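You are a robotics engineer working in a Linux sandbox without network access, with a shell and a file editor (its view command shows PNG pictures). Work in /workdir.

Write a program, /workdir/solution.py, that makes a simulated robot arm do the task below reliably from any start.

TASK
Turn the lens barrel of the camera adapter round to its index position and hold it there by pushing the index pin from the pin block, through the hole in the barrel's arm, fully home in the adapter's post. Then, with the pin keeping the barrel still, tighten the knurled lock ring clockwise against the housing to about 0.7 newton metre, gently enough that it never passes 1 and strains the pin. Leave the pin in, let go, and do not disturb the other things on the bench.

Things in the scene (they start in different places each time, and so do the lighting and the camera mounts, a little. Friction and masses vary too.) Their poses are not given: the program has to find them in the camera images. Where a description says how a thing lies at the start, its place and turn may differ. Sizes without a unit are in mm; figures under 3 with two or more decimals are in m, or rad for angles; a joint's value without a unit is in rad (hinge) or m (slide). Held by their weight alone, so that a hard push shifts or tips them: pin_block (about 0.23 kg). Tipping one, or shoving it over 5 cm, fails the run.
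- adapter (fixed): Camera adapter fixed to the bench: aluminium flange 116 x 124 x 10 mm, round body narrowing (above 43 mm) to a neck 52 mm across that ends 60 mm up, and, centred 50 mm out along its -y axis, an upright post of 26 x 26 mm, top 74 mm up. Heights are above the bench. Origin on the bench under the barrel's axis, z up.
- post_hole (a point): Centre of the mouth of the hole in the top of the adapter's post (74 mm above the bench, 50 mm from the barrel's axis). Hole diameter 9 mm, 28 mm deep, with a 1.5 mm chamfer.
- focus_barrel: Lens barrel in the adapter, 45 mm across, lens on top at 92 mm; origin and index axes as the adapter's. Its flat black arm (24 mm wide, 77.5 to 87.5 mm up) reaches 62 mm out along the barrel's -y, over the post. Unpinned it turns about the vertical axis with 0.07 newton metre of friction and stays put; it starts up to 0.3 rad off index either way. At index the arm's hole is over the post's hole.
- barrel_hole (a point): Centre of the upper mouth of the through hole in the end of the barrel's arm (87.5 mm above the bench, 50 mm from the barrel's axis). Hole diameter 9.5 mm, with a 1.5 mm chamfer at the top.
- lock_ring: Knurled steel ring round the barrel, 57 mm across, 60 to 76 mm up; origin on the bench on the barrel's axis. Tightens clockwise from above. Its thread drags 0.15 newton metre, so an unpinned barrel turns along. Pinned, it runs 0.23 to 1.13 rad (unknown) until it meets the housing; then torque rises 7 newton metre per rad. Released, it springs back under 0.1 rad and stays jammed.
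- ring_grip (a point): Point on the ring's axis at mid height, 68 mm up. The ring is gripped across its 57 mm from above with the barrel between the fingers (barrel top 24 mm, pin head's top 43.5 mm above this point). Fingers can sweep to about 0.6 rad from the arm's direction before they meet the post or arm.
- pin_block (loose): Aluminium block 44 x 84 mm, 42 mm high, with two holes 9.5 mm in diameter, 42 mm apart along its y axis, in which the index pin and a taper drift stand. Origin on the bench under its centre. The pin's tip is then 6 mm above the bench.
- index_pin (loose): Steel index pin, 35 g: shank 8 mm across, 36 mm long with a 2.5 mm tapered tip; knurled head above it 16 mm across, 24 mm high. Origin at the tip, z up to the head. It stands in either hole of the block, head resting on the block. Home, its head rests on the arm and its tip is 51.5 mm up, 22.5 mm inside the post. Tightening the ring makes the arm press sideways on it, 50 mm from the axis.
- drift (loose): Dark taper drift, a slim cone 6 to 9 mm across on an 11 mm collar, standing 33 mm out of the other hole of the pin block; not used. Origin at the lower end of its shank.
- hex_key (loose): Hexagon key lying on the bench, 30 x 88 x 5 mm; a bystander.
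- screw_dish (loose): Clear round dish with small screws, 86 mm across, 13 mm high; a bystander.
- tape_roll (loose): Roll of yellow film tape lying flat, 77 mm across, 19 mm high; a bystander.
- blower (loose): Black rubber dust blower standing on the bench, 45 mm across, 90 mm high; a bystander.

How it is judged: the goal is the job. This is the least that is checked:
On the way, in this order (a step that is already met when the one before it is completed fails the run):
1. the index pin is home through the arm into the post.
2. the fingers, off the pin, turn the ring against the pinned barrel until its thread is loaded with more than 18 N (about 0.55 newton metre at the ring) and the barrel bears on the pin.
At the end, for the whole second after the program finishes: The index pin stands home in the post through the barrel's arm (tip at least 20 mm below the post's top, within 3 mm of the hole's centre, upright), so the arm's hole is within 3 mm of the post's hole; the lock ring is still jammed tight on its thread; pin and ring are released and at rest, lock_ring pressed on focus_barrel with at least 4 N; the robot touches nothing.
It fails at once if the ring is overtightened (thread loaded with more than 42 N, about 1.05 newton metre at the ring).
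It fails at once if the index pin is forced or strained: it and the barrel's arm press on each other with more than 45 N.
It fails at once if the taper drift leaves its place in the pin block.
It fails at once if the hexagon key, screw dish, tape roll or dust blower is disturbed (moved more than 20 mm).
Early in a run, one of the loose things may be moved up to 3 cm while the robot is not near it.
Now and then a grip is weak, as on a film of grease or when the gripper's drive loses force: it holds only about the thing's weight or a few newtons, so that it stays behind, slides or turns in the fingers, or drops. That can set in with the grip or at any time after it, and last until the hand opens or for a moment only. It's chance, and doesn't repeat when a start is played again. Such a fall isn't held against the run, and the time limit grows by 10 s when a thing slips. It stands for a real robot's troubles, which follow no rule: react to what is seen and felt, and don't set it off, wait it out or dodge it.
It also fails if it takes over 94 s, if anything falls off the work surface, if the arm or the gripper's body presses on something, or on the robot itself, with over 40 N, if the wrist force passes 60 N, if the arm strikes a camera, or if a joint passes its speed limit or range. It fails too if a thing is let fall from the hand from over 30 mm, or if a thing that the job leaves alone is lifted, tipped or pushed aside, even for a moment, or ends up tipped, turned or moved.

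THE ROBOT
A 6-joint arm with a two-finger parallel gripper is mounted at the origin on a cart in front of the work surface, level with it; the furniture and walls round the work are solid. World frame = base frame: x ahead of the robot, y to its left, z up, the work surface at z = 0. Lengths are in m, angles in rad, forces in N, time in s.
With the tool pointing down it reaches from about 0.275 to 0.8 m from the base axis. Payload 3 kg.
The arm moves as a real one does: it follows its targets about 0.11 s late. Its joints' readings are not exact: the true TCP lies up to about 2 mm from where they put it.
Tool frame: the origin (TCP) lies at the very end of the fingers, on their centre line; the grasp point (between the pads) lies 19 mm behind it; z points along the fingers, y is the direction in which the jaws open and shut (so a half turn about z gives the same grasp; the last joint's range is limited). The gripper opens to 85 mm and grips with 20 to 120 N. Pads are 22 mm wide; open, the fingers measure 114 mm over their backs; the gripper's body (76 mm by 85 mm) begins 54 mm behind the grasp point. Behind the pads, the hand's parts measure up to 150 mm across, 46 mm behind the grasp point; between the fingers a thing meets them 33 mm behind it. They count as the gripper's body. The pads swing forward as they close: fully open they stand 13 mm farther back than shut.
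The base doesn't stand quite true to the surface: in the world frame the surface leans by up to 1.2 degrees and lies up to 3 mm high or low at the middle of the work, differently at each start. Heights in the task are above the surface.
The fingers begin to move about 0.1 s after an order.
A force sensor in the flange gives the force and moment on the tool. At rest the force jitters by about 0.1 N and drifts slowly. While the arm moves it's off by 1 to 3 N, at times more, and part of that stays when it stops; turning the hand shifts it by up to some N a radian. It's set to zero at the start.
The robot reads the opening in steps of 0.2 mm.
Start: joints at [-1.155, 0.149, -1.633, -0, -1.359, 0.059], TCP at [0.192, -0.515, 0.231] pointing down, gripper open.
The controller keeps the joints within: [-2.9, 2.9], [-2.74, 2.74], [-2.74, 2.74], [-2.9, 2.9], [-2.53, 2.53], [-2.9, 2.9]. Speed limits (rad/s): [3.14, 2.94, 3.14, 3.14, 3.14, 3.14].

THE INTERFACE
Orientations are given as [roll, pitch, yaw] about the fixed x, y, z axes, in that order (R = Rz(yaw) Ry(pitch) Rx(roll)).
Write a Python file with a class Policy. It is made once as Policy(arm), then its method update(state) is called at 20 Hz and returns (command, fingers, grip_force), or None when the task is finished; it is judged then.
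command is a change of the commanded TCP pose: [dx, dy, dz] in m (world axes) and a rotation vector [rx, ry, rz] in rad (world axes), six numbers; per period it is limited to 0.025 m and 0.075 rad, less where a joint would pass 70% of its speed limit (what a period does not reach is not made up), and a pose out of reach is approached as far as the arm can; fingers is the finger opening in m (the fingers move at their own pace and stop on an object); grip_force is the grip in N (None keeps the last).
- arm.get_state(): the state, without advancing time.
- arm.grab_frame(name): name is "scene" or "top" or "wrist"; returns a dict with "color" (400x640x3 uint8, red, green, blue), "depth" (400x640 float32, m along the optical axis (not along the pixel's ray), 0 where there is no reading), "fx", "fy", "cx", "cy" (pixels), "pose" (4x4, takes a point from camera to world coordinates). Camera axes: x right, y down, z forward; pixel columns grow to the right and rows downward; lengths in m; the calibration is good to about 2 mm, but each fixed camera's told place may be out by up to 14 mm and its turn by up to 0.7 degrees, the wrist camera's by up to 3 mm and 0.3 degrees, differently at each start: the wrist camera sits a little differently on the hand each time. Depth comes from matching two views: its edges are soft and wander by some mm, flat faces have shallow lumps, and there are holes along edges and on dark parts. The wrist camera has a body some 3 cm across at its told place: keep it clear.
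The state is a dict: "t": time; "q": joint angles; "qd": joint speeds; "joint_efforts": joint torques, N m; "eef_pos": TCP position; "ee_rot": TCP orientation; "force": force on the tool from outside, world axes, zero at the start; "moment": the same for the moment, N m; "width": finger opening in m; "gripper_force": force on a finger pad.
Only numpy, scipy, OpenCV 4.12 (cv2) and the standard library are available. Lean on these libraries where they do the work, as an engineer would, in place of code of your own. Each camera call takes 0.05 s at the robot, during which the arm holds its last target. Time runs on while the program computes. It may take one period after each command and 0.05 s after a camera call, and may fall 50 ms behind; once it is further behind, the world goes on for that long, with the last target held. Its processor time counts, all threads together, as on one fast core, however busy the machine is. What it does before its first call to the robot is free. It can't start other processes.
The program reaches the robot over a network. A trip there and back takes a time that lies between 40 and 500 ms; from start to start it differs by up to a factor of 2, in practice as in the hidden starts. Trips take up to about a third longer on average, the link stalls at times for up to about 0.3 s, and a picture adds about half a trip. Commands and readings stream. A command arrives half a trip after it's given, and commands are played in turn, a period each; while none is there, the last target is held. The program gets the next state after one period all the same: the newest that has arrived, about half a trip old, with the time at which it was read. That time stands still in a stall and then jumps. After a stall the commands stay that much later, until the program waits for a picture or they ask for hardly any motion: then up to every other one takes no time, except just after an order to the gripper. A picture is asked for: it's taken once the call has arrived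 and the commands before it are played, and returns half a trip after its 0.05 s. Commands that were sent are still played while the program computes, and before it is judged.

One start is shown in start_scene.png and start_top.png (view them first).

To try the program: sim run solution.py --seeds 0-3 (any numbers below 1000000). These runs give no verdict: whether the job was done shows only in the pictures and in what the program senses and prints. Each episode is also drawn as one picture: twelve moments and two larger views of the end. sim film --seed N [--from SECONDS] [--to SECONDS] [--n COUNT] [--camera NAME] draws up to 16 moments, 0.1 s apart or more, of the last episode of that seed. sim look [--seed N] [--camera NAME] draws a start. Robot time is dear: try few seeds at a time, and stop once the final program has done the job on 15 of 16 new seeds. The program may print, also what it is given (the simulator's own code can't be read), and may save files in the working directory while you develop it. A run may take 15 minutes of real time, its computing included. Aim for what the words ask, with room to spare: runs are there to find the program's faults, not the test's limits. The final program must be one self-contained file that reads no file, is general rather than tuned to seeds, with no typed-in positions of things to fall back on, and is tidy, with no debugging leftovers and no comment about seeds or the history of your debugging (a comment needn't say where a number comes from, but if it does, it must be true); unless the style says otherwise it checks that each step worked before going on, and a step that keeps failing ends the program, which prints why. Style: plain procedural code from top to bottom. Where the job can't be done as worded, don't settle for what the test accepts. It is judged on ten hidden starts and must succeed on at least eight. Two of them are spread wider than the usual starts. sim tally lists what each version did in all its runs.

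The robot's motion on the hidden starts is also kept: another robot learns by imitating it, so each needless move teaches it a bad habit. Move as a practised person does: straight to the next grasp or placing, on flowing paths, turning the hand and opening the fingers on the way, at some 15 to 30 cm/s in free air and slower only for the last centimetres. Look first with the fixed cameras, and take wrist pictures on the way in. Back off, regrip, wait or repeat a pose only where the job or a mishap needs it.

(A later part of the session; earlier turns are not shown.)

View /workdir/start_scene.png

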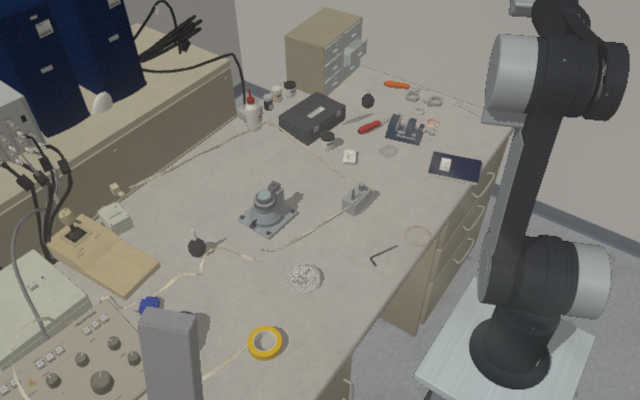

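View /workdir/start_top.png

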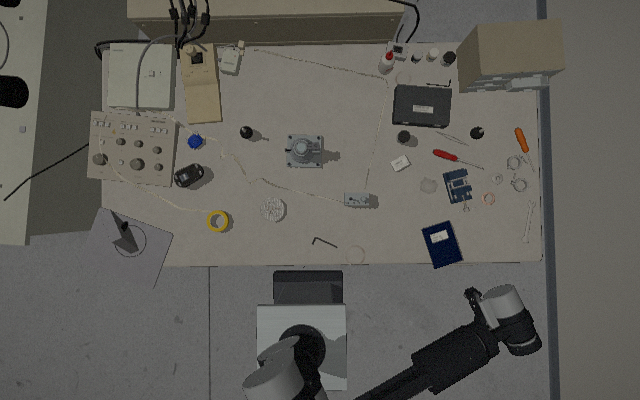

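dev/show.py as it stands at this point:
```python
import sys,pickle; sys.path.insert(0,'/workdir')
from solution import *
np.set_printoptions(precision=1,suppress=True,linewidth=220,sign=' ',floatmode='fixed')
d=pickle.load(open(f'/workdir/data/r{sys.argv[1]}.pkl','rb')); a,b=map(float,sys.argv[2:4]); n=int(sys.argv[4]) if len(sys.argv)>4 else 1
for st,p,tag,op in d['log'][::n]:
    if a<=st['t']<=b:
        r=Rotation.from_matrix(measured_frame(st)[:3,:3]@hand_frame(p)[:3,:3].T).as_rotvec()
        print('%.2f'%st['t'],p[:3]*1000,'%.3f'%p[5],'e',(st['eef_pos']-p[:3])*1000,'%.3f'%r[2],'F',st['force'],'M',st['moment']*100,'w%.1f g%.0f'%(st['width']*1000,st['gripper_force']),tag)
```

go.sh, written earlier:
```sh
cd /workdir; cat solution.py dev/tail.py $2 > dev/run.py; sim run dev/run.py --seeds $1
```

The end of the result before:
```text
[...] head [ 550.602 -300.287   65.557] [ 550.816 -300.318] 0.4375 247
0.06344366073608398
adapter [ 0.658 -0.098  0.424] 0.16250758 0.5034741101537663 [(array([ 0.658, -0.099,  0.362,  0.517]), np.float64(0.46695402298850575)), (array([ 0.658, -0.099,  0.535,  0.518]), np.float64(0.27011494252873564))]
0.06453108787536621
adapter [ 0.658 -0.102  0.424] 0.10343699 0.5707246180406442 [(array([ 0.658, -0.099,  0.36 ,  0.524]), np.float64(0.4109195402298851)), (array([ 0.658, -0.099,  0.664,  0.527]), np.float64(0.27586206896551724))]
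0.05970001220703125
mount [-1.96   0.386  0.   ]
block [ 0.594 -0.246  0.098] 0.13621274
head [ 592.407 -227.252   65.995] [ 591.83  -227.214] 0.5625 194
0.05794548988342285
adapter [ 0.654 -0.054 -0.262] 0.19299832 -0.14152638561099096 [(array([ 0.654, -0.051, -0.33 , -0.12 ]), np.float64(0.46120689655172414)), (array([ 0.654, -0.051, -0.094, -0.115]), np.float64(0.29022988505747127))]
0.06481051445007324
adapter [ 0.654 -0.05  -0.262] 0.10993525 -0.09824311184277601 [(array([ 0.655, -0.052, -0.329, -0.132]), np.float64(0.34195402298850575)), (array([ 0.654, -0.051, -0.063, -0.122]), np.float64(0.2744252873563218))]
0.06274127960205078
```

```bash
cd /workdir; bash dev/go.sh 0-1; ls data; python3 dev/show.py $(ls data | grep -c '^r' | awk '{print $1-2}') 2.5 40 2
```

```text
seed 0: ran (26.92 s, 0.36 s of it while the program computed)
  peaks (forces smoothed over 0.04 s; joint_speed as a share of its limit): {'wrist_N': 45.24, 'joint_speed': 0.36}
  printed:
    survey [ 0.696 -0.136 -0.262] 0.08726409 [ 0.496 -0.244  0.   ] 0.092583194
    mount [-1.692  0.768  0.   ]
    block [ 0.488 -0.24   0.098] 0.10499085
    head [ 485.906 -221.053   65.81 ] [ 485.529 -221.214] 0.59375 208
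    tip [-0.428  0.231 42.599]
    adapter [ 0.692 -0.144 -0.362] 0.25616354 -0.2890376946581492 [(array([ 0.692, -0.139, -0.386, -0.255]), np.float64(0.3807471264367816)), (array([ 0.693, -0.14 , -0.249, -0.273]), np.float64(0.2413793103448276))]
    adapter [ 0.692 -0.135 -0.386] 0.08394566 -0.2730915992756451 [(array([ 0.693, -0.138, -0.39 , -0.365]), np.float64(0.46264367816091956)), (array([ 0.693, -0.138, -0.389, -0.365]), np.float64(0.47270114942528735))]
    head [ 674.608 -185.175  111.642] [ 674.635 -184.99 ] 0.75 551
    head [ 670.721 -183.994  112.031] [ 670.832 -183.937] 0.59375 598
    saved r0
seed 1: ran (27.42 s, 0.38 s of it while the program computed)
  peaks (forces smoothed over 0.04 s; joint_speed as a share of its limit): {'wrist_N': 28.44, 'joint_speed': 0.36}
  printed:
    survey [ 0.652 -0.08   0.393] 0.05097618 [ 0.548 -0.256 -0.196] 0.11884679
    mount [-0.868 -2.045  0.   ]
    block [ 0.556 -0.276 -0.196] 0.15885274
    head [ 550.841 -300.645   65.742] [ 551.639 -300.911] 0.484375 257
    tip [-0.231  0.873 43.183]
    adapter [ 0.66  -0.104  0.393] 0.18420312 0.5257638269864948 [(array([ 0.658, -0.099,  0.362,  0.523]), np.float64(0.48563218390804597)), (array([ 0.658, -0.099,  0.546,  0.523]), np.float64(0.2557471264367816))]
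    adapter [ 0.654 -0.099  0.462] 0.075339265 0.5185492600148081 [(array([ 0.658, -0.099,  0.36 ,  0.372]), np.float64(0.48563218390804597)), (array([ 0.658, -0.099,  0.36 ,  0.372]), np.float64(0.47844827586206895))]
    head [ 676.652 -146.251  111.334] [ 676.516 -145.948] 0.53125 565
    head [ 672.957 -146.991  111.528] [ 672.797 -146.571] 0.484375 577
    saved r1
seed 0 drawn, picture: /workdir/pics/film_11_0.png
seed 1 drawn, picture: /workdir/pics/film_11_1.png
2 run
p0_0.pkl
p0_1.pkl
p0_2.pkl
p0_3.pkl
p0_4.pkl
p0_5.pkl
p1_0.pkl
p1_1.pkl
p1_2.pkl
r0.pkl
r1.pkl
2.92 [ 494.8 -241.6  146.1] -1.560 e [ 0.8 -2.8  9.6] -0.011 F [ 1.4 -0.6 -0.5] M [-2.0 -4.1  0.1] w36.1 g0 descendglide
3.01 [ 492.9 -237.8  132.0] -1.543 e [ 2.8 -6.7 23.7] -0.029 F [ 1.4 -0.6 -0.2] M [-3.0 -3.3 -0.2] w36.1 g0 descendglide
3.12 [ 490.6 -233.0  114.4] -1.521 e [  5.2 -11.5  41.2] -0.050 F [ 1.9 -0.7 -0.7] M [-0.8 -5.1  0.0] w36.1 g0 descendglide
3.23 [ 488.3 -228.3   96.8] -1.500 e [  9.2 -16.4  58.1] -0.071 F [ 1.0 -1.1  0.8] M [-2.7 -1.8 -0.3] w36.1 g0 descendglide
3.31 [ 486.4 -224.5   82.2] -1.483 e [ 12.6 -19.5  68.3] -0.077 F [ 2.1 -1.4  0.3] M [-4.5 -5.8  0.8] w36.1 g0 descendglide
3.42 [ 485.4 -222.4   69.9] -1.474 e [  9.6 -17.0  62.3] -0.065 F [ 0.9 -1.0  0.2] M [-3.8 -3.3  0.3] w36.1 g0 descendglide
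3.52 [ 485.4 -222.1   61.6] -1.473 e [  6.6 -12.3  53.6] -0.047 F [ 1.2 -0.0 -0.8] M [-1.3 -3.0  0.2] w36.1 g0 descendglide
3.61 [ 485.4 -222.0   54.4] -1.473 e [ 4.4 -8.1 45.1] -0.028 F [ 0.8 -0.5 -2.0] M [-3.1 -1.2 -0.3] w36.1 g0 descendglide
3.72 [ 485.4 -221.9   50.0] -1.473 e [ 2.3 -4.1 33.3] -0.011 F [ 0.8 -0.5 -1.0] M [-2.2 -2.2  0.1] w36.1 g0 descendglide
3.83 [ 485.4 -221.9   49.5] -1.473 e [ 0.9 -1.5 20.8] -0.002 F [ 1.2 -0.2 -0.3] M [-0.1 -1.8  0.7] w36.1 g0 closehold
3.92 [ 485.4 -221.9   49.5] -1.473 e [ 0.5 -0.8 12.7] -0.000 F [ 0.8  0.5 -0.7] M [ 0.8 -2.5  0.6] w36.1 g0 closeclose/hold
4.03 [ 485.4 -221.9   49.5] -1.473 e [ 0.5 -0.7  5.2] 0.000 F [ 1.0  0.8 -0.2] M [ 0.5 -3.5  1.2] w36.1 g0 closeclose/hold
4.12 [ 485.4 -221.9   49.5] -1.473 e [ 0.1 -0.4  1.4] -0.000 F [ 1.5 -0.8 -0.3] M [-2.4 -3.5  0.1] w36.1 g0 closeclose/hold
4.22 [ 485.4 -221.9   49.5] -1.473 e [ 0.1 -0.4  0.5] -0.000 F [ 1.5 -0.1  0.1] M [-0.4 -4.6  0.4] w36.1 g0 closeclose/hold
4.32 [ 485.4 -221.9   49.5] -1.473 e [ 0.2 -0.4  0.5] -0.000 F [ 1.4  0.2 -0.3] M [-0.5 -3.9 -0.2] w28.8 g0 closeclose/hold
4.42 [ 485.4 -221.9   50.5] -1.473 e [ 0.3 -0.4 -0.5] -0.000 F [ 1.3  0.0  3.8] M [ 1.7  5.1  1.1] w14.5 g31 carryglide
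4.52 [ 485.4 -222.0   58.8] -1.473 e [ 0.3 -0.3 -8.8] -0.000 F [ 1.1  0.1  5.2] M [ 0.9  1.1 -0.6] w14.5 g31 carryglide
4.62 [ 485.3 -222.3   73.9] -1.473 e [  0.3  -0.0 -23.9] -0.000 F [ 1.1 -0.1  5.3] M [ 1.9  0.7  0.1] w14.5 g31 carryglide
4.71 [ 485.3 -222.5   93.4] -1.473 e [  0.4   0.2 -43.3] 0.000 F [ 1.2  0.0  5.4] M [ 2.7  0.3  0.3] w14.5 g31 carryglide
4.82 [ 485.2 -222.8  113.8] -1.473 e [  0.4   0.5 -63.8] -0.000 F [ 1.2  0.1  5.2] M [ 1.6  0.1  0.6] w14.5 g31 carryglide
4.92 [ 488.8 -222.2  132.2] -1.479 e [ -6.1   1.1 -78.4] 0.007 F [ 2.1 -0.0 -1.9] M [ -6.2 -18.0  -0.1] w14.5 g31 carryglide
5.02 [ 500.4 -219.7  145.8] -1.500 e [-20.2  -0.3 -79.1] 0.028 F [ 0.9 -0.5 -1.8] M [-4.9 -3.3  0.4] w14.5 g31 carryglide
5.12 [ 519.1 -215.5  152.5] -1.534 e [-37.0  -5.1 -63.4] 0.062 F [ 0.2 -0.4 -1.6] M [-2.0 -5.6 -0.3] w14.5 g31 carryglide
5.22 [ 543.1 -209.9  154.7] -1.577 e [-60.1 -11.0 -46.6] 0.106 F [ 1.6 -0.7 -0.0] M [-1.2 -2.6  0.3] w14.5 g31 carryglide
5.29 [ 570.7 -203.5  157.3] -1.627 e [-85.2 -17.5 -34.8] 0.150 F [ 0.6 -0.5 -0.7] M [-1.7  2.4  1.7] w14.5 g31 carryglide
5.42 [ 599.4 -196.9  159.9] -1.678 e [-100.4  -22.3  -16.1] 0.177 F [-0.8 -0.4 -0.9] M [-4.7  6.4 -0.9] w14.5 g31 carryglide
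5.52 [ 627.0 -190.5  162.4] -1.728 e [-108.8  -25.2   -7.9] 0.193 F [-0.2 -1.7  1.3] M [-6.0  0.0 -0.4] w14.5 g31 carryglide
5.62 [ 651.1 -184.9  164.6] -1.771 e [-107.4  -24.9   -6.5] 0.191 F [ 0.8 -0.2 -1.3] M [-3.2 -1.7 -0.4] w14.5 g31 carryglide
5.71 [ 669.7 -180.6  166.3] -1.805 e [-103.7  -24.0   -6.4] 0.184 F [ 2.2 -1.7  0.3] M [-2.9 -5.0 -0.6] w14.5 g31 carryglide
5.83 [ 681.4 -177.9  167.4] -1.826 e [-82.2 -19.0  -4.5] 0.147 F [ 2.1 -1.6 -0.5] M [-3.1 -5.9 -0.4] w14.5 g31 carryglide
5.91 [ 685.2 -177.0  167.7] -1.833 e [-63.0 -14.5  -2.8] 0.114 F [ 2.4 -1.1 -0.1] M [-3.1 -7.7 -0.7] w14.5 g31 carryglide
6.50 [ 684.4 -178.6  164.0] -1.833 e [ 0.0  2.1  4.8] 0.001 F [ 2.2 -1.0 -0.1] M [-4.4 -6.2  0.0] w14.5 g31 enterglide
6.58 [ 682.7 -182.5  154.7] -1.833 e [  2.1   5.9  14.2] 0.000 F [ 2.2 -1.0 -0.2] M [-4.7 -5.4  0.7] w15.4 g8 enterglide
6.69 [ 680.7 -186.8  144.2] -1.833 e [  4.4  10.2  24.3] -0.000 F [ 2.3 -0.7 -0.3] M [-3.0 -6.9 -0.0] w14.1 g32 enterglide
6.78 [ 679.5 -189.4  136.8] -1.833 e [  5.5  12.8  31.2] -0.000 F [ 1.5 -0.9 -0.3] M [-4.3 -4.6 -0.3] w14.1 g32 enterglide
6.89 [ 679.4 -189.6  133.9] -1.833 e [  6.1  12.9  32.2] 0.000 F [ 2.1 -1.1  1.7] M [-3.8 -6.5  0.3] w14.1 g32 enterglide
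6.99 [ 679.4 -189.6  130.9] -1.833 e [  6.8  11.3  26.5] 0.005 F [ 3.1 -0.9 -0.2] M [-1.8 -9.9  0.6] w14.1 g32 enterglide
7.08 [ 679.4 -189.5  127.9] -1.833 e [  3.8   7.6  19.2] 0.005 F [ 2.7 -0.8  0.0] M [-3.3 -8.6  0.4] w14.1 g32 enterglide
7.18 [ 679.4 -189.5  125.3] -1.833 e [  0.8   2.8  12.3] 0.002 F [ 2.4 -0.8 -0.9] M [-5.3 -8.3  0.9] w14.1 g32 enterglide
7.30 [ 679.4 -189.5  123.8] -1.833 e [  0.4   0.8  10.0] 0.001 F [ 2.8 -2.0 -0.8] M [-7.7 -8.9 -0.3] w14.1 g32 enterglide
7.40 [ 679.4 -189.5  123.6] -1.833 e [ 0.5  0.2  7.7] 0.000 F [ 2.7 -1.6 -0.0] M [-6.3 -8.7  0.3] w14.1 g32 enterglide
7.49 [ 678.3 -189.2  123.6] -1.833 e [ 1.5 -0.3  4.9] 0.000 F [ 2.8 -0.8  0.1] M [-5.3 -9.9  0.3] w14.1 g32 swingglide
7.59 [ 676.3 -188.5  123.6] -1.833 e [ 3.3 -0.9  2.2] -0.000 F [ 2.9 -0.8 -0.8] M [-3.6 -9.0  1.5] w14.1 g32 swingglide
7.68 [ 674.3 -187.8  123.6] -1.833 e [ 5.2 -1.7  0.8] -0.000 F [ 2.7 -0.8 -0.5] M [-3.4 -9.6  0.7] w14.1 g32 swingglide
7.79 [ 673.2 -187.4  123.6] -1.833 e [ 6.1 -2.1  0.3] -0.000 F [ 3.2 -0.4 -0.7] M [ -2.9 -10.7   0.7] w14.1 g32 swingglide
7.89 [ 673.2 -187.4  123.4] -1.833 e [ 5.1 -2.2 -1.0] 0.000 F [ 4.7 -1.3 16.3] M [ -6.5 -50.9   0.2] w14.1 g33 pushglide
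8.00 [ 673.2 -187.4  122.7] -1.833 e [ 4.4 -2.5 -0.7] 0.001 F [ 6.0 -1.7 18.9] M [-10.3 -93.1  -0.5] w14.1 g34 pushglide
8.07 [ 673.2 -187.4  121.7] -1.833 e [ 3.4 -2.3  0.4] 0.001 F [ 8.7 -1.4 16.9] M [ -19.5 -136.0   -2.0] w14.1 g34 pushglide
8.20 [ 673.2 -187.4  120.3] -1.833 e [ 1.6 -1.9  1.6] 0.000 F [ 6.7 -1.8 15.0] M [ -12.3 -108.5   -2.2] w14.1 g33 pushglide
8.29 [ 673.2 -187.4  118.6] -1.833 e [ 0.5 -1.6  2.2] 0.000 F [ 3.4 -0.8  0.4] M [  8.9 -29.3   0.2] w14.1 g32 pushglide
8.38 [ 673.2 -187.3  116.6] -1.833 e [-0.9 -1.3  2.7] 0.000 F [ 3.9 -0.5  0.1] M [ 11.8 -49.9  -0.6] w14.1 g32 pushglide
8.49 [ 673.2 -187.3  114.4] -1.833 e [-1.0 -1.3  4.4] 0.000 F [ 4.2 -0.7  0.1] M [ 12.9 -42.1  -0.4] w14.1 g32 pushglide
8.60 [ 673.2 -187.3  112.1] -1.833 e [-0.9 -1.4  6.1] 0.000 F [ 3.8 -0.8 -0.1] M [ 13.3 -33.5  -0.3] w14.1 g32 pushglide
8.68 [ 673.2 -187.2  109.8] -1.833 e [-0.7 -1.5  7.8] 0.000 F [ 3.0 -0.6 -0.3] M [ 14.1 -25.8  -0.7] w14.1 g32 pushglide
8.79 [ 673.2 -187.2  107.5] -1.833 e [-0.5 -1.6  9.2] 0.000 F [ 3.2 -0.4 -0.2] M [ 16.9 -17.5  -0.3] w14.1 g32 pushglide
8.90 [ 673.2 -187.2  105.2] -1.833 e [-0.3 -1.7 10.5] 0.000 F [ 2.2 -0.2 -0.4] M [19.6 -7.2  0.4] w14.1 g32 pushglide
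8.97 [ 673.2 -187.1  103.2] -1.833 e [-0.1 -1.7 11.8] 0.000 F [ 2.0 -1.0  0.2] M [20.7  1.8 -0.5] w14.1 g32 pushglide
9.09 [ 673.3 -187.1  101.4] -1.833 e [ 0.2 -1.8 12.6] 0.000 F [ 0.3 -0.1  0.3] M [32.0 23.7 -0.5] w14.1 g32 pushglide
9.20 [ 673.3 -187.1   99.9] -1.833 e [ 0.3 -1.9 12.0] 0.000 F [ 0.8 -0.2  0.9] M [ 35.7  28.2   0.5] w14.1 g32 pushglide
9.30 [ 673.3 -187.1   98.7] -1.833 e [ 0.4 -1.4  9.4] -0.000 F [ 1.7 -0.3  0.0] M [21.3 14.5 -0.2] w14.1 g32 pushglide
9.40 [ 673.3 -187.1   98.0] -1.833 e [ 0.2 -1.3  6.8] -0.000 F [ 1.7 -0.4 -0.4] M [ 19.9   4.9   0.2] w14.1 g32 pushglide
9.45 [ 673.3 -187.1   97.6] -1.833 e [ 0.1 -1.3  5.9] -0.001 F [ 1.8 -0.2 -0.2] M [ 20.2   0.8   0.1] w14.1 g32 pushglide
9.57 [ 673.3 -187.1   97.6] -1.833 e [ 0.0 -1.3  3.5] -0.001 F [ 2.0 -0.2 -0.1] M [22.4 -3.6  1.1] w14.1 g32 seathold
9.70 [ 673.3 -187.1   97.6] -1.833 e [ 0.0 -1.3  2.5] -0.001 F [ 0.7  0.5  9.8] M [ 47.8  24.1   0.1] w14.1 g33 seathold
9.78 [ 673.3 -187.1   97.6] -1.833 e [ 0.1 -1.3  2.5] -0.001 F [ 0.1  0.5  9.7] M [50.8 33.0 -1.2] w14.1 g33 seathold
9.89 [ 673.3 -187.1   97.6] -1.833 e [ 0.2 -1.3  2.5] -0.001 F [-0.7  0.7 10.4] M [ 53.8  54.0   0.7] w14.1 g33 seathold
10.00 [ 673.3 -187.1   97.6] -1.833 e [ 0.2 -1.3  2.5] -0.001 F [-0.3  0.8 10.5] M [54.2 54.1 -0.2] w14.1 g33 seathold
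10.08 [ 673.3 -187.1   97.6] -1.833 e [ 0.2 -1.3  2.5] -0.001 F [-0.4  1.1 10.4] M [ 54.7  53.3   1.0] w14.1 g33 seatglide
10.19 [ 673.3 -187.1   97.5] -1.833 e [ 0.2 -1.3  2.6] -0.001 F [-0.2  1.1 10.7] M [ 54.4  53.8   0.8] w14.1 g33 seatglide
10.29 [ 673.3 -187.1   97.4] -1.833 e [ 0.2 -1.3  2.7] -0.001 F [-0.5  0.7 10.5] M [ 52.4  53.0   0.5] w14.1 g33 seatglide
10.39 [ 673.3 -187.1   97.2] -1.833 e [ 0.2 -1.4  2.9] -0.001 F [-0.4  1.0 10.1] M [ 54.8  53.3   0.3] w14.1 g33 seatglide
10.50 [ 673.3 -187.1   97.0] -1.833 e [ 0.2 -1.4  3.1] -0.001 F [-0.4  1.1 10.7] M [ 53.5  54.1   1.1] w14.1 g33 seatglide
10.58 [ 673.3 -187.1   96.8] -1.833 e [ 0.2 -1.4  3.3] -0.001 F [-0.4  0.9 10.4] M [ 54.9  53.4   0.8] w14.1 g33 seatglide
10.68 [ 673.3 -187.1   96.5] -1.833 e [ 0.2 -1.4  3.6] -0.001 F [-0.5  1.0 10.6] M [ 54.7  53.2   0.2] w14.1 g33 seatglide
10.79 [ 673.3 -187.0   96.1] -1.833 e [ 0.2 -1.4  4.0] -0.001 F [-0.5  0.9 10.5] M [ 54.7  54.8   0.9] w14.1 g33 seatglide
10.90 [ 673.3 -187.0   95.7] -1.833 e [ 0.3 -1.4  4.4] -0.001 F [-0.8  1.4 10.8] M [ 61.8  66.5   0.8] w14.1 g33 seatglide
11.00 [ 673.3 -187.0   95.3] -1.833 e [ 0.4 -1.4  4.8] -0.001 F [-1.3  1.6 10.4] M [ 64.1  78.9   0.9] w14.1 g33 seatglide
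11.09 [ 673.3 -187.0   94.9] -1.833 e [ 0.5 -1.4  5.1] -0.001 F [-1.7  1.9 19.7] M [ 70.3  76.9   2.3] w14.1 g34 seatglide
11.20 [ 673.3 -187.0   94.4] -1.833 e [ 0.5 -1.5  5.5] -0.001 F [-2.9  2.1 20.0] M [  75.8  101.6    1.3] w14.1 g34 seatglide
11.28 [ 673.3 -187.0   94.0] -1.833 e [ 0.6 -1.5  6.0] -0.001 F [-3.6  1.8 20.0] M [  77.2  114.2    2.1] w14.1 g34 seatglide
11.40 [ 673.3 -187.0   93.5] -1.833 e [ 0.6 -1.5  6.4] -0.001 F [-3.8  1.9 20.5] M [  76.6  114.7    1.8] w14.1 g34 seatglide
11.47 [ 673.3 -187.0   93.0] -1.833 e [ 0.7 -1.5  6.9] -0.001 F [-5.0  2.3 20.2] M [  84.9  143.2    2.3] w14.1 g34 seatglide
11.58 [ 673.3 -187.0   92.6] -1.833 e [ 0.8 -1.6  7.2] -0.001 F [-5.1  2.5 30.4] M [  86.4  144.2    3.6] w14.1 g35 seatglide
11.69 [ 673.3 -187.0   92.1] -1.833 e [ 0.9 -1.6  7.6] -0.001 F [-6.8  2.8 31.3] M [  93.7  177.4    3.8] w14.1 g35 seatglide
11.78 [ 673.3 -187.0   91.7] -1.833 e [ 0.9 -1.6  8.1] -0.001 F [-6.6  2.9 31.3] M [  96.0  189.2    3.6] w14.1 g35 seatglide
11.90 [ 673.3 -187.0   91.3] -1.833 e [ 1.0 -1.7  8.5] -0.001 F [-7.5  3.2 31.4] M [ 102.4  207.6    5.3] w14.1 g35 seatglide
11.99 [ 673.3 -187.0   91.3] -1.833 e [ 1.0 -1.7  8.3] -0.001 F [-8.2  3.4 42.0] M [ 108.2  220.4    4.5] w14.1 g36 seathold
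12.10 [ 673.3 -187.0   91.3] -1.833 e [ 1.0 -1.7  8.3] -0.001 F [-8.4  3.1 41.6] M [ 106.9  219.7    5.5] w14.1 g36 seathold
12.20 [ 673.3 -187.0   91.3] -1.833 e [ 1.2 -1.7  8.3] -0.001 F [-10.0   3.6  42.5] M [ 111.8  255.3    6.4] w14.1 g36 seathold
12.28 [ 673.3 -187.0   91.3] -1.833 e [ 1.2 -1.7  8.3] -0.001 F [-10.2   3.5  42.3] M [ 113.8  256.8    6.0] w14.1 g36 seathold
12.38 [ 673.3 -187.0   91.3] -1.833 e [ 1.2 -1.7  8.3] -0.001 F [-10.2   3.9  42.4] M [ 111.9  257.4    6.0] w14.1 g36 seathold
12.50 [ 673.3 -187.0   91.3] -1.833 e [ 1.2 -1.7  8.3] -0.001 F [-10.0   3.6  42.6] M [ 112.8  257.4    6.4] w14.1 g36 releaserelease/hold
12.60 [ 673.3 -187.0   91.3] -1.833 e [ 1.2 -1.7  8.3] -0.001 F [-9.9  3.5 42.5] M [ 112.9  256.0    6.2] w14.1 g36 releaserelease/hold
12.67 [ 673.3 -187.0   91.3] -1.833 e [ 1.2 -1.7  8.3] -0.001 F [-10.5   3.5  42.4] M [ 112.5  256.9    7.1] w14.1 g36 releaserelease/hold
12.79 [ 673.3 -187.0   91.3] -1.833 e [ 1.2 -1.7  8.3] -0.001 F [-10.1   3.8  42.4] M [ 112.3  256.4    5.1] w14.1 g36 releaserelease/hold
12.89 [ 673.3 -187.0   95.4] -1.833 e [ 1.6 -1.8 -0.7] -0.001 F [ 2.5 -1.9 -0.2] M [-7.1 -9.9  0.5] w27.5 g0 releaseglide
12.99 [ 673.2 -187.2  105.2] -1.833 e [  0.2  -1.3 -13.8] -0.001 F [ 2.7 -1.8  0.0] M [-5.7 -9.7 -1.2] w39.8 g0 releaseglide
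13.10 [ 673.4 -186.7  115.2] -1.824 e [ -0.1  -1.7 -24.0] -0.010 F [ 3.1 -1.5 -0.0] M [ -7.1 -10.9  -0.6] w40.0 g0 releaseglide
13.20 [ 674.9 -183.2  120.0] -1.770 e [ -1.6  -5.2 -28.8] -0.063 F [ 3.1 -1.5  0.4] M [ -6.4 -10.2   1.1] w40.5 g0 releaseglide
13.28 [ 677.5 -176.9  121.1] -1.675 e [ -5.3 -10.9 -30.0] -0.159 F [ 2.8 -2.4 -0.3] M [ -8.3 -11.1  -1.2] w51.9 g0 releaseglide
13.38 [ 680.8 -168.7  122.4] -1.553 e [-12.5 -18.1 -28.6] -0.281 F [ 2.2 -0.4 -2.1] M [-0.9 -5.3  0.6] w65.3 g0 releaseglide
13.50 [ 684.4 -159.9  123.9] -1.420 e [-13.5 -26.9 -14.5] -0.397 F [ 2.3 -0.9  0.2] M [-5.3 -9.2  1.6] w74.0 g0 releaseglide
13.60 [ 687.7 -151.6  125.3] -1.296 e [-13.4 -31.9  -7.5] -0.463 F [ 2.1 -1.5  0.0] M [-7.3 -8.3 -0.3] w74.0 g0 releaseglide
13.69 [ 690.3 -145.2  126.4] -1.199 e [-13.9 -32.8  -6.6] -0.475 F [ 2.4 -0.5  0.0] M [-4.4 -6.9 -0.2] w74.0 g0 releaseglide
13.78 [ 691.9 -141.4  127.0] -1.143 e [-12.5 -29.3  -5.1] -0.424 F [ 1.1 -0.6  0.2] M [-2.5 -3.7  1.1] w74.0 g0 releaseglide
13.89 [ 692.1 -140.7  127.2] -1.133 e [ -8.5 -20.6  -1.8] -0.297 F [ 0.4 -0.2 -0.6] M [ 0.7 -1.9 -0.4] w74.0 g0 releaseglide
14.49 [ 692.2 -140.7  124.9] -1.137 e [-0.0 -0.4  3.8] 0.002 F [-0.5 -0.1 -0.1] M [-1.7  2.2 -1.1] w74.0 g0 ringglide
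14.58 [ 692.2 -140.6  118.4] -1.149 e [-0.1 -0.4  9.7] 0.015 F [-0.8 -0.0 -0.6] M [-1.9  4.0 -0.0] w74.0 g0 ringglide
14.68 [ 692.3 -140.4  108.5] -1.167 e [-0.1 -0.5 19.4] 0.033 F [-1.0  0.1 -0.6] M [-0.2  4.3  0.2] w74.0 g0 ringglide
14.78 [ 692.4 -140.1   96.6] -1.189 e [-0.3 -0.6 30.9] 0.055 F [-0.8  0.1 -0.1] M [-1.0  3.3  0.4] w74.0 g0 ringglide
14.87 [ 692.5 -139.9   84.1] -1.212 e [-0.7 -0.7 41.9] 0.075 F [-1.2 -0.1 -0.0] M [-1.9  4.3  0.7] w74.0 g0 ringglide
14.98 [ 692.6 -139.6   72.8] -1.233 e [ 2.0 -1.3 47.8] 0.080 F [-1.3  0.5  0.2] M [ 1.3  2.2  0.4] w74.0 g0 ringglide
15.07 [ 692.7 -139.5   64.0] -1.249 e [ 2.0 -1.4 46.2] 0.079 F [-0.8  0.1  1.1] M [-1.9  0.7 -0.8] w74.0 g0 ringglide
15.18 [ 692.8 -139.4   59.0] -1.258 e [ 0.6 -1.2 37.3] 0.066 F [-0.2  0.6  0.5] M [ 0.6  1.5  0.1] w74.0 g0 ringglide
15.29 [ 692.8 -139.3   58.1] -1.260 e [-0.0 -0.9 22.9] 0.042 F [ 0.2  0.5 -0.4] M [-1.2 -1.4  0.1] w74.0 g0 ringglide
15.39 [ 692.8 -139.3   58.1] -1.260 e [-0.2 -0.8 12.4] 0.024 F [-0.1  0.0 -0.2] M [ 0.0  2.1  0.7] w74.0 g0 ringhold
15.49 [ 692.8 -139.3   58.1] -1.260 e [-0.2 -0.8  5.5] 0.011 F [-0.7 -0.0  0.3] M [-1.0  1.7  0.6] w74.0 g0 ringhold
15.58 [ 692.8 -139.3   58.1] -1.260 e [-0.1 -0.7  1.8] 0.004 F [ 0.6 -0.3 -0.5] M [-1.6 -1.4 -0.1] w74.0 g0 ringhold
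15.69 [ 692.8 -139.3   58.1] -1.260 e [-0.0 -0.7  0.6] 0.001 F [ 0.9  0.5 -0.4] M [ 1.7 -3.0  1.1] w74.0 g0 ringhold
15.79 [ 692.8 -139.3   58.1] -1.260 e [ 0.1 -0.6  0.6] 0.001 F [ 1.1  0.8 -0.5] M [ 0.8 -1.3  2.4] w74.0 g0 ringclose/hold
15.89 [ 692.8 -139.3   58.1] -1.260 e [ 0.2 -0.2  0.6] -0.000 F [ 0.1  0.5 -0.0] M [ 1.1  0.9  0.7] w74.0 g0 ringclose/hold
15.99 [ 692.8 -139.3   58.1] -1.260 e [ 0.2 -0.2  0.6] -0.000 F [-0.2  0.6  0.0] M [ 1.9  0.1  0.2] w74.0 g0 ringclose/hold
16.09 [ 692.8 -139.3   58.1] -1.260 e [ 0.2 -0.2  0.6] -0.000 F [-0.1  0.7  0.1] M [ 1.3 -0.4  0.3] w73.5 g0 ringclose/hold
16.19 [ 692.8 -139.3   58.1] -1.260 e [ 0.2 -0.2  0.6] -0.000 F [ 0.2  0.8 -0.2] M [ 1.9  0.7  0.4] w59.9 g0 ringclose/hold
16.29 [ 692.8 -139.3   58.1] -1.280 e [ 0.1 -0.3  0.8] 0.020 F [-12.4   0.2  30.3] M [ -9.4 264.9   4.8] w55.2 g63 turn
16.38 [ 692.8 -139.3   58.1] -1.320 e [ 0.1 -0.3  0.9] 0.060 F [-13.3  -0.1  27.2] M [-12.1 278.5   5.8] w55.2 g62 turn
16.48 [ 692.8 -139.3   58.1] -1.360 e [ 0.1 -0.3  0.9] 0.100 F [-12.9  -0.2  27.5] M [-15.2 277.5   6.5] w55.2 g62 turn
16.59 [ 692.8 -139.3   58.1] -1.365 e [ 0.1 -0.3  0.9] 0.103 F [-13.2  -0.2  27.3] M [-16.1 277.7  12.1] w55.2 g62 turn
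16.68 [ 692.8 -139.3   58.1] -1.375 e [ 0.1 -0.3  0.9] 0.093 F [-13.3  -0.0  27.0] M [-17.5 280.3  13.0] w55.2 g62 turn
16.78 [ 692.8 -139.3   58.1] -1.394 e [ 0.1 -0.3  0.9] 0.078 F [-12.3  -0.8  26.4] M [-19.0 278.5  23.4] w55.2 g62 turn
16.89 [ 692.8 -139.3   58.1] -1.430 e [ 0.1 -0.3  0.9] 0.080 F [-11.5  -1.3  27.5] M [-18.1 279.4  21.8] w55.2 g62 turn
16.98 [ 692.8 -139.3   58.1] -1.446 e [ 0.1 -0.3  0.9] 0.082 F [-11.8  -1.0  27.5] M [-18.1 281.8  20.8] w55.2 g62 turn
17.08 [ 692.8 -139.3   58.1] -1.463 e [ 0.1 -0.3  0.9] 0.080 F [-12.3  -0.3  28.5] M [-12.8 285.0  21.6] w55.2 g62 turn
17.17 [ 692.8 -139.3   58.1] -1.481 e [ 0.1 -0.3  0.9] 0.079 F [-12.7  -0.6  27.4] M [-13.1 288.5  22.7] w55.2 g62 turn
17.27 [ 692.8 -139.3   58.1] -1.511 e [ 0.1 -0.3  0.9] 0.081 F [-11.9  -1.1  27.1] M [-13.5 288.9  21.0] w55.2 g62 turn
17.38 [ 692.8 -139.3   58.1] -1.529 e [ 0.1 -0.3  0.9] 0.081 F [-12.1  -1.6  27.2] M [-14.2 291.3  21.3] w55.2 g63 turn
17.49 [ 692.8 -139.3   58.1] -1.550 e [ 0.1 -0.3  0.9] 0.085 F [-12.8  -2.1  26.8] M [-14.5 296.0  18.9] w55.2 g63 turn
17.57 [ 692.8 -139.3   58.1] -1.561 e [ 0.1 -0.3  0.9] 0.082 F [-13.0  -0.7  25.7] M [-10.0 298.0  21.1] w55.2 g63 turn
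17.67 [ 692.8 -139.3   58.1] -1.583 e [ 0.1 -0.3  0.9] 0.080 F [-13.5  -1.2  27.2] M [ -8.4 300.3  22.3] w55.2 g63 turn
17.78 [ 692.8 -139.3   58.1] -1.609 e [ 0.1 -0.3  0.9] 0.081 F [-13.1  -0.2  28.0] M [ -4.4 301.0  21.8] w55.2 g63 turn
17.88 [ 692.8 -139.3   58.1] -1.627 e [ 0.1 -0.3  0.9] 0.080 F [-12.7  -0.4  27.2] M [ -2.8 302.0  22.2] w55.2 g63 turn
17.99 [ 692.8 -139.3   58.1] -1.643 e [ 0.1 -0.3  0.9] 0.080 F [-12.4  -0.5  28.3] M [ -2.7 302.0  22.5] w55.2 g63 turn
18.08 [ 692.8 -139.3   58.1] -1.660 e [ 0.1 -0.3  0.9] 0.078 F [-12.0  -0.3  28.0] M [ -0.0 302.4  23.5] w55.2 g63 turn
18.18 [ 692.8 -139.3   58.1] -1.682 e [ 0.1 -0.3  0.9] 0.078 F [-12.3  -0.7  27.0] M [   0.7  305.3   23.5] w55.2 g63 turn
18.29 [ 692.8 -139.3   58.1] -1.706 e [ 0.1 -0.3  0.9] 0.080 F [-12.0  -1.2  27.6] M [ -0.4 306.3  22.4] w55.2 g63 turn
18.37 [ 692.8 -139.3   58.1] -1.721 e [ 0.1 -0.3  0.9] 0.082 F [-13.1  -1.9  28.1] M [ -2.4 308.3  20.6] w55.2 g63 turn
18.47 [ 692.8 -139.3   58.1] -1.741 e [ 0.1 -0.3  0.9] 0.084 F [-12.3  -1.4  28.1] M [   0.8  307.7   19.2] w55.2 g63 turn
18.58 [ 692.8 -139.3   58.1] -1.763 e [ 0.1 -0.3  0.9] 0.082 F [-12.6  -1.1  28.3] M [   4.2  309.0   20.9] w55.2 g63 turn
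18.67 [ 692.8 -139.3   58.1] -1.780 e [ 0.1 -0.3  0.9] 0.079 F [-13.4  -0.7  27.3] M [   8.7  315.0   22.9] w55.2 g63 turn
18.77 [ 692.8 -139.3   58.1] -1.799 e [ 0.1 -0.3  0.9] 0.081 F [-13.2  -0.8  27.6] M [   9.3  314.0   21.8] w55.2 g63 turn
18.88 [ 692.8 -139.3   58.1] -1.819 e [ 0.1 -0.3  0.9] 0.082 F [-12.6  -1.5  27.8] M [   7.0  313.5   21.2] w55.2 g63 turn
18.99 [ 692.8 -139.3   58.1] -1.843 e [ 0.1 -0.3  0.9] 0.082 F [-12.8  -1.8  27.6] M [   9.4  316.0   21.4] w55.2 g63 turn
19.08 [ 692.8 -139.3   58.1] -1.859 e [ 0.1 -0.3  0.9] 0.079 F [-12.7  -1.3  28.1] M [   9.9  313.8   23.1] w55.2 g63 turn
19.19 [ 692.8 -139.3   58.1] -1.882 e [ 0.1 -0.3  0.9] 0.081 F [-13.7  -0.5  27.9] M [  15.3  319.9   21.6] w55.2 g63 turn
19.27 [ 692.8 -139.3   58.1] -1.895 e [ 0.1 -0.3  0.9] 0.079 F [-13.1  -0.9  27.9] M [  15.0  317.5   23.4] w55.2 g63 turn
19.39 [ 692.8 -139.3   58.1] -1.922 e [ 0.1 -0.3  0.9] 0.081 F [-13.4  -1.3  27.8] M [  13.5  321.2   22.1] w55.2 g63 turn
19.48 [ 692.8 -139.3   58.1] -1.939 e [ 0.1 -0.3  0.9] 0.080 F [-13.0  -0.9  28.1] M [  16.7  319.3   22.9] w55.2 g63 turn
19.57 [ 692.8 -139.3   58.1] -1.955 e [ 0.1 -0.3  0.9] 0.080 F [-12.2  -0.9  28.8] M [  20.2  316.9   22.7] w55.2 g63 turn
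19.69 [ 692.8 -139.3   58.1] -1.978 e [ 0.1 -0.3  0.9] 0.079 F [-12.9  -1.5  29.0] M [  18.5  318.9   23.0] w55.2 g63 turn
19.79 [ 692.8 -139.3   58.1] -2.000 e [ 0.0 -0.3  0.9] 0.080 F [-13.5  -1.2  28.5] M [  19.3  321.9   22.8] w55.2 g63 turn
19.89 [ 692.8 -139.3   58.1] -2.018 e [ 0.1 -0.3  0.9] 0.081 F [-13.3  -1.2  28.4] M [  22.3  321.7   21.9] w55.2 g63 turn
19.98 [ 692.8 -139.3   58.1] -2.035 e [ 0.0 -0.3  0.9] 0.080 F [-13.2  -1.6  28.9] M [  21.9  321.5   22.7] w55.2 g63 turn
20.09 [ 692.8 -139.3   58.1] -2.055 e [ 0.0 -0.3  0.9] 0.078 F [-12.8  -0.6  28.4] M [  25.7  321.6   24.2] w55.2 g63 turn
20.19 [ 692.8 -139.3   58.1] -2.076 e [ 0.0 -0.3  0.9] 0.079 F [-12.9  -1.4  28.7] M [  24.5  322.0   23.6] w55.2 g63 turn
20.29 [ 692.8 -139.3   58.1] -2.096 e [ 0.0 -0.3  0.9] 0.080 F [-13.2  -1.8  28.2] M [  24.4  323.2   22.4] w55.2 g63 turn
20.39 [ 692.8 -139.3   58.1] -2.111 e [ 0.0 -0.3  0.9] 0.077 F [-12.7  -1.9  28.9] M [  26.2  319.9   25.0] w55.2 g63 turn
20.49 [ 692.8 -139.3   58.1] -2.125 e [ 0.1 -0.3  0.9] 0.070 F [-12.0  -1.7  27.7] M [  30.7  311.4   29.3] w55.2 g63 turn
20.59 [ 692.8 -139.3   58.1] -2.141 e [ 0.1 -0.3  0.9] 0.064 F [-11.0  -1.2  27.9] M [  37.8  303.3   33.4] w55.2 g63 turn
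20.68 [ 692.8 -139.3   58.1] -2.154 e [ 0.1 -0.3  0.9] 0.060 F [-10.8  -1.6  27.6] M [  39.2  296.5   36.1] w55.2 g63 turn
20.78 [ 692.8 -139.3   58.1] -2.164 e [ 0.1 -0.3  0.9] 0.056 F [-11.3  -1.2  28.1] M [  41.8  291.4   39.0] w55.2 g63 turn
20.88 [ 692.8 -139.3   58.1] -2.175 e [ 0.1 -0.3  0.9] 0.053 F [-10.9  -1.6  27.9] M [  40.8  284.6   41.2] w55.2 g63 turn
20.99 [ 692.8 -139.3   58.1] -2.186 e [ 0.1 -0.3  0.9] 0.047 F [-10.1  -1.6  27.8] M [  41.9  273.3   45.3] w55.2 g62 turn
21.07 [ 692.8 -139.3   58.1] -2.194 e [ 0.1 -0.3  0.9] 0.044 F [-9.4 -1.5 27.5] M [  43.9  269.6   47.3] w55.2 g62 turn
21.18 [ 692.8 -139.3   58.1] -2.204 e [ 0.1 -0.3  0.9] 0.042 F [-9.6 -1.2 27.8] M [  45.4  262.5   48.6] w55.2 g62 turn
21.28 [ 692.8 -139.3   58.1] -2.208 e [ 0.1 -0.3  0.9] 0.036 F [-9.0 -0.6 27.7] M [  47.4  256.3   52.7] w55.2 g62 turn
21.38 [ 692.8 -139.3   58.1] -2.214 e [ 0.1 -0.3  0.9] 0.032 F [-8.8 -1.2 28.1] M [  48.8  251.3   55.5] w55.2 g62 turn
21.48 [ 692.8 -139.3   58.1] -2.221 e [ 0.1 -0.3  0.9] 0.030 F [-8.4 -0.8 27.0] M [  50.7  247.3   56.8] w55.2 g62 turn
21.59 [ 692.8 -139.3   58.1] -2.227 e [ 0.1 -0.3  0.9] 0.026 F [-7.5 -1.5 26.2] M [  48.5  239.4   59.5] w55.2 g62 turn
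21.68 [ 692.8 -139.3   58.1] -2.231 e [ 0.1 -0.3  0.9] 0.025 F [-7.5 -1.4 25.9] M [  51.0  237.9   60.2] w55.2 g62 turn
21.77 [ 692.8 -139.3   58.1] -2.234 e [ 0.2 -0.3  0.9] 0.022 F [-6.9 -0.7 26.6] M [  53.0  233.6   62.5] w55.2 g62 turn
21.88 [ 692.8 -139.3   58.1] -2.239 e [ 0.2 -0.3  0.9] 0.020 F [-7.1 -1.5 27.3] M [  50.2  228.3   63.3] w55.2 g62 turn
21.99 [ 692.8 -139.3   58.1] -2.243 e [ 0.2 -0.3  0.9] 0.018 F [-7.1 -1.5 26.8] M [  50.9  226.5   64.6] w55.2 g62 turn
22.06 [ 692.8 -139.3   58.1] -2.245 e [ 0.2 -0.3  0.9] 0.017 F [-7.2 -1.3 26.9] M [  50.7  225.6   65.1] w55.2 g62 turn
22.15 [ 692.8 -139.3   58.1] -2.249 e [ 0.2 -0.3  0.9] 0.018 F [-7.2 -1.3 26.5] M [  50.6  222.9   64.7] w55.2 g62 turn
22.15 [ 692.8 -139.3   58.1] -2.249 e [ 0.2 -0.3  0.9] 0.018 F [-7.2 -1.3 26.5] M [  50.6  222.9   64.7] w55.2 g62 turn
22.39 [ 692.8 -139.3   58.1] -2.255 e [ 0.2 -0.3  0.9] 0.014 F [-6.6 -1.4 26.4] M [  52.1  218.7   67.4] w55.2 g62 turn
22.49 [ 692.8 -139.3   58.1] -2.255 e [ 0.2 -0.3  0.9] 0.013 F [-6.4 -1.2 26.4] M [  52.2  216.3   68.1] w55.2 g62 turn
22.57 [ 692.8 -139.3   58.1] -2.257 e [ 0.2 -0.3  0.9] 0.014 F [-6.5 -1.2 26.6] M [  52.4  214.1   67.5] w55.2 g62 turn
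22.68 [ 692.8 -139.3   58.1] -2.261 e [ 0.2 -0.3  0.9] 0.014 F [-6.2 -1.6 26.1] M [  51.7  213.5   67.7] w55.2 g62 turn
22.79 [ 692.8 -139.3   58.1] -2.261 e [ 0.2 -0.3  0.9] 0.010 F [-5.8 -1.3 26.1] M [  54.2  209.8   70.6] w55.2 g62 turn
22.87 [ 692.8 -139.3   58.1] -2.263 e [ 0.2 -0.3  0.9] 0.010 F [-5.5 -0.9 26.4] M [  54.3  209.3   70.5] w55.2 g62 turn
22.99 [ 692.8 -139.3   58.1] -2.265 e [ 0.2 -0.3  0.9] 0.008 F [-5.8 -1.6 26.5] M [  51.2  206.5   71.3] w55.2 g62 turn
23.09 [ 692.8 -139.3   58.1] -2.267 e [ 0.2 -0.3  0.9] 0.009 F [-5.6 -2.2 26.6] M [  49.4  206.6   71.2] w55.2 g62 turn
23.18 [ 692.8 -139.3   58.1] -2.268 e [ 0.2 -0.3  0.9] 0.008 F [-6.1 -2.0 26.3] M [  51.9  206.0   71.4] w55.2 g62 turn
23.29 [ 692.8 -139.3   58.1] -2.268 e [ 0.2 -0.3  0.9] 0.007 F [-5.8 -1.6 26.4] M [  52.7  206.5   70.5] w55.2 g62 turnhold
23.38 [ 692.8 -139.3   58.1] -2.268 e [ 0.2 -0.3  0.9] 0.004 F [-5.8 -1.9 26.2] M [  51.6  204.7   72.3] w55.2 g62 turnhold
23.49 [ 692.8 -139.3   58.1] -2.268 e [ 0.2 -0.3  0.9] 0.003 F [-5.5 -1.4 26.4] M [  52.6  202.8   72.2] w55.2 g62 turnhold
23.58 [ 692.8 -139.3   58.1] -2.268 e [ 0.2 -0.3  0.9] 0.002 F [-5.5 -1.8 26.1] M [  50.6  203.0   72.1] w55.2 g62 turnhold
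23.68 [ 692.8 -139.3   58.1] -2.268 e [ 0.2 -0.3  0.9] 0.002 F [-5.8 -2.2 26.5] M [  50.9  202.8   71.7] w55.2 g62 turnhold
23.77 [ 692.8 -139.3   58.1] -2.268 e [ 0.2 -0.3  0.9] 0.002 F [-5.8 -2.0 26.3] M [  52.1  202.1   72.5] w55.2 g62 offrelease/hold
23.88 [ 692.8 -139.3   58.1] -2.268 e [ 0.2 -0.3  0.9] 0.002 F [-5.7 -1.8 26.2] M [  51.2  202.1   72.7] w55.2 g62 offrelease/hold
23.99 [ 692.8 -139.3   58.1] -2.268 e [ 0.2 -0.3  0.9] 0.002 F [-5.8 -2.0 26.3] M [  51.0  202.3   72.6] w55.2 g62 offrelease/hold
24.06 [ 692.8 -139.3   58.1] -2.268 e [ 0.2 -0.3  0.9] 0.002 F [-5.7 -2.1 26.2] M [  51.1  202.9   72.6] w55.2 g62 offrelease/hold
24.06 [ 692.8 -139.3   58.1] -2.268 e [ 0.2 -0.3  0.9] 0.002 F [-5.7 -2.1 26.2] M [  51.1  202.9   72.6] w55.2 g62 offrelease/hold
24.06 [ 692.8 -139.3   58.1] -2.268 e [ 0.2 -0.3  0.9] 0.002 F [-5.7 -2.1 26.2] M [  51.1  202.9   72.6] w55.2 g62 offrelease/hold
24.38 [ 692.8 -139.4   62.3] -2.268 e [ 0.0 -0.1 -3.8] -0.000 F [ 4.0 -3.6  0.3] M [-13.6 -15.3   1.0] w74.0 g0 offglide
24.48 [ 692.7 -139.6   74.0] -2.268 e [  0.0   0.0 -15.5] -0.000 F [ 3.7 -3.6  0.4] M [-14.2 -12.8   0.9] w74.0 g0 offglide
24.57 [ 692.7 -139.8   90.5] -2.268 e [  0.1   0.3 -32.0] -0.000 F [ 3.9 -3.5  0.2] M [-13.2 -11.6   1.6] w74.0 g0 offglide
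24.66 [ 692.6 -140.1  108.2] -2.268 e [  0.1   0.5 -49.7] -0.000 F [ 3.9 -3.2  0.3] M [-12.3 -12.1   0.3] w74.0 g0 offglide
24.77 [ 692.6 -140.3  123.0] -2.268 e [  0.2   0.7 -64.5] -0.000 F [ 3.6 -3.2  0.5] M [-11.8 -12.5   0.9] w74.0 g0 offglide
24.89 [ 692.6 -140.4  131.7] -2.268 e [ -1.4   1.1 -72.2] -0.000 F [ 3.7 -3.0 -1.6] M [-12.1 -13.6   0.7] w74.0 g0 offglide
24.99 [ 692.6 -140.4  133.1] -2.268 e [ -4.7   1.7 -62.8] 0.000 F [ 3.3 -3.9 -2.0] M [-12.5 -11.9   1.8] w74.0 g0 offglide
```

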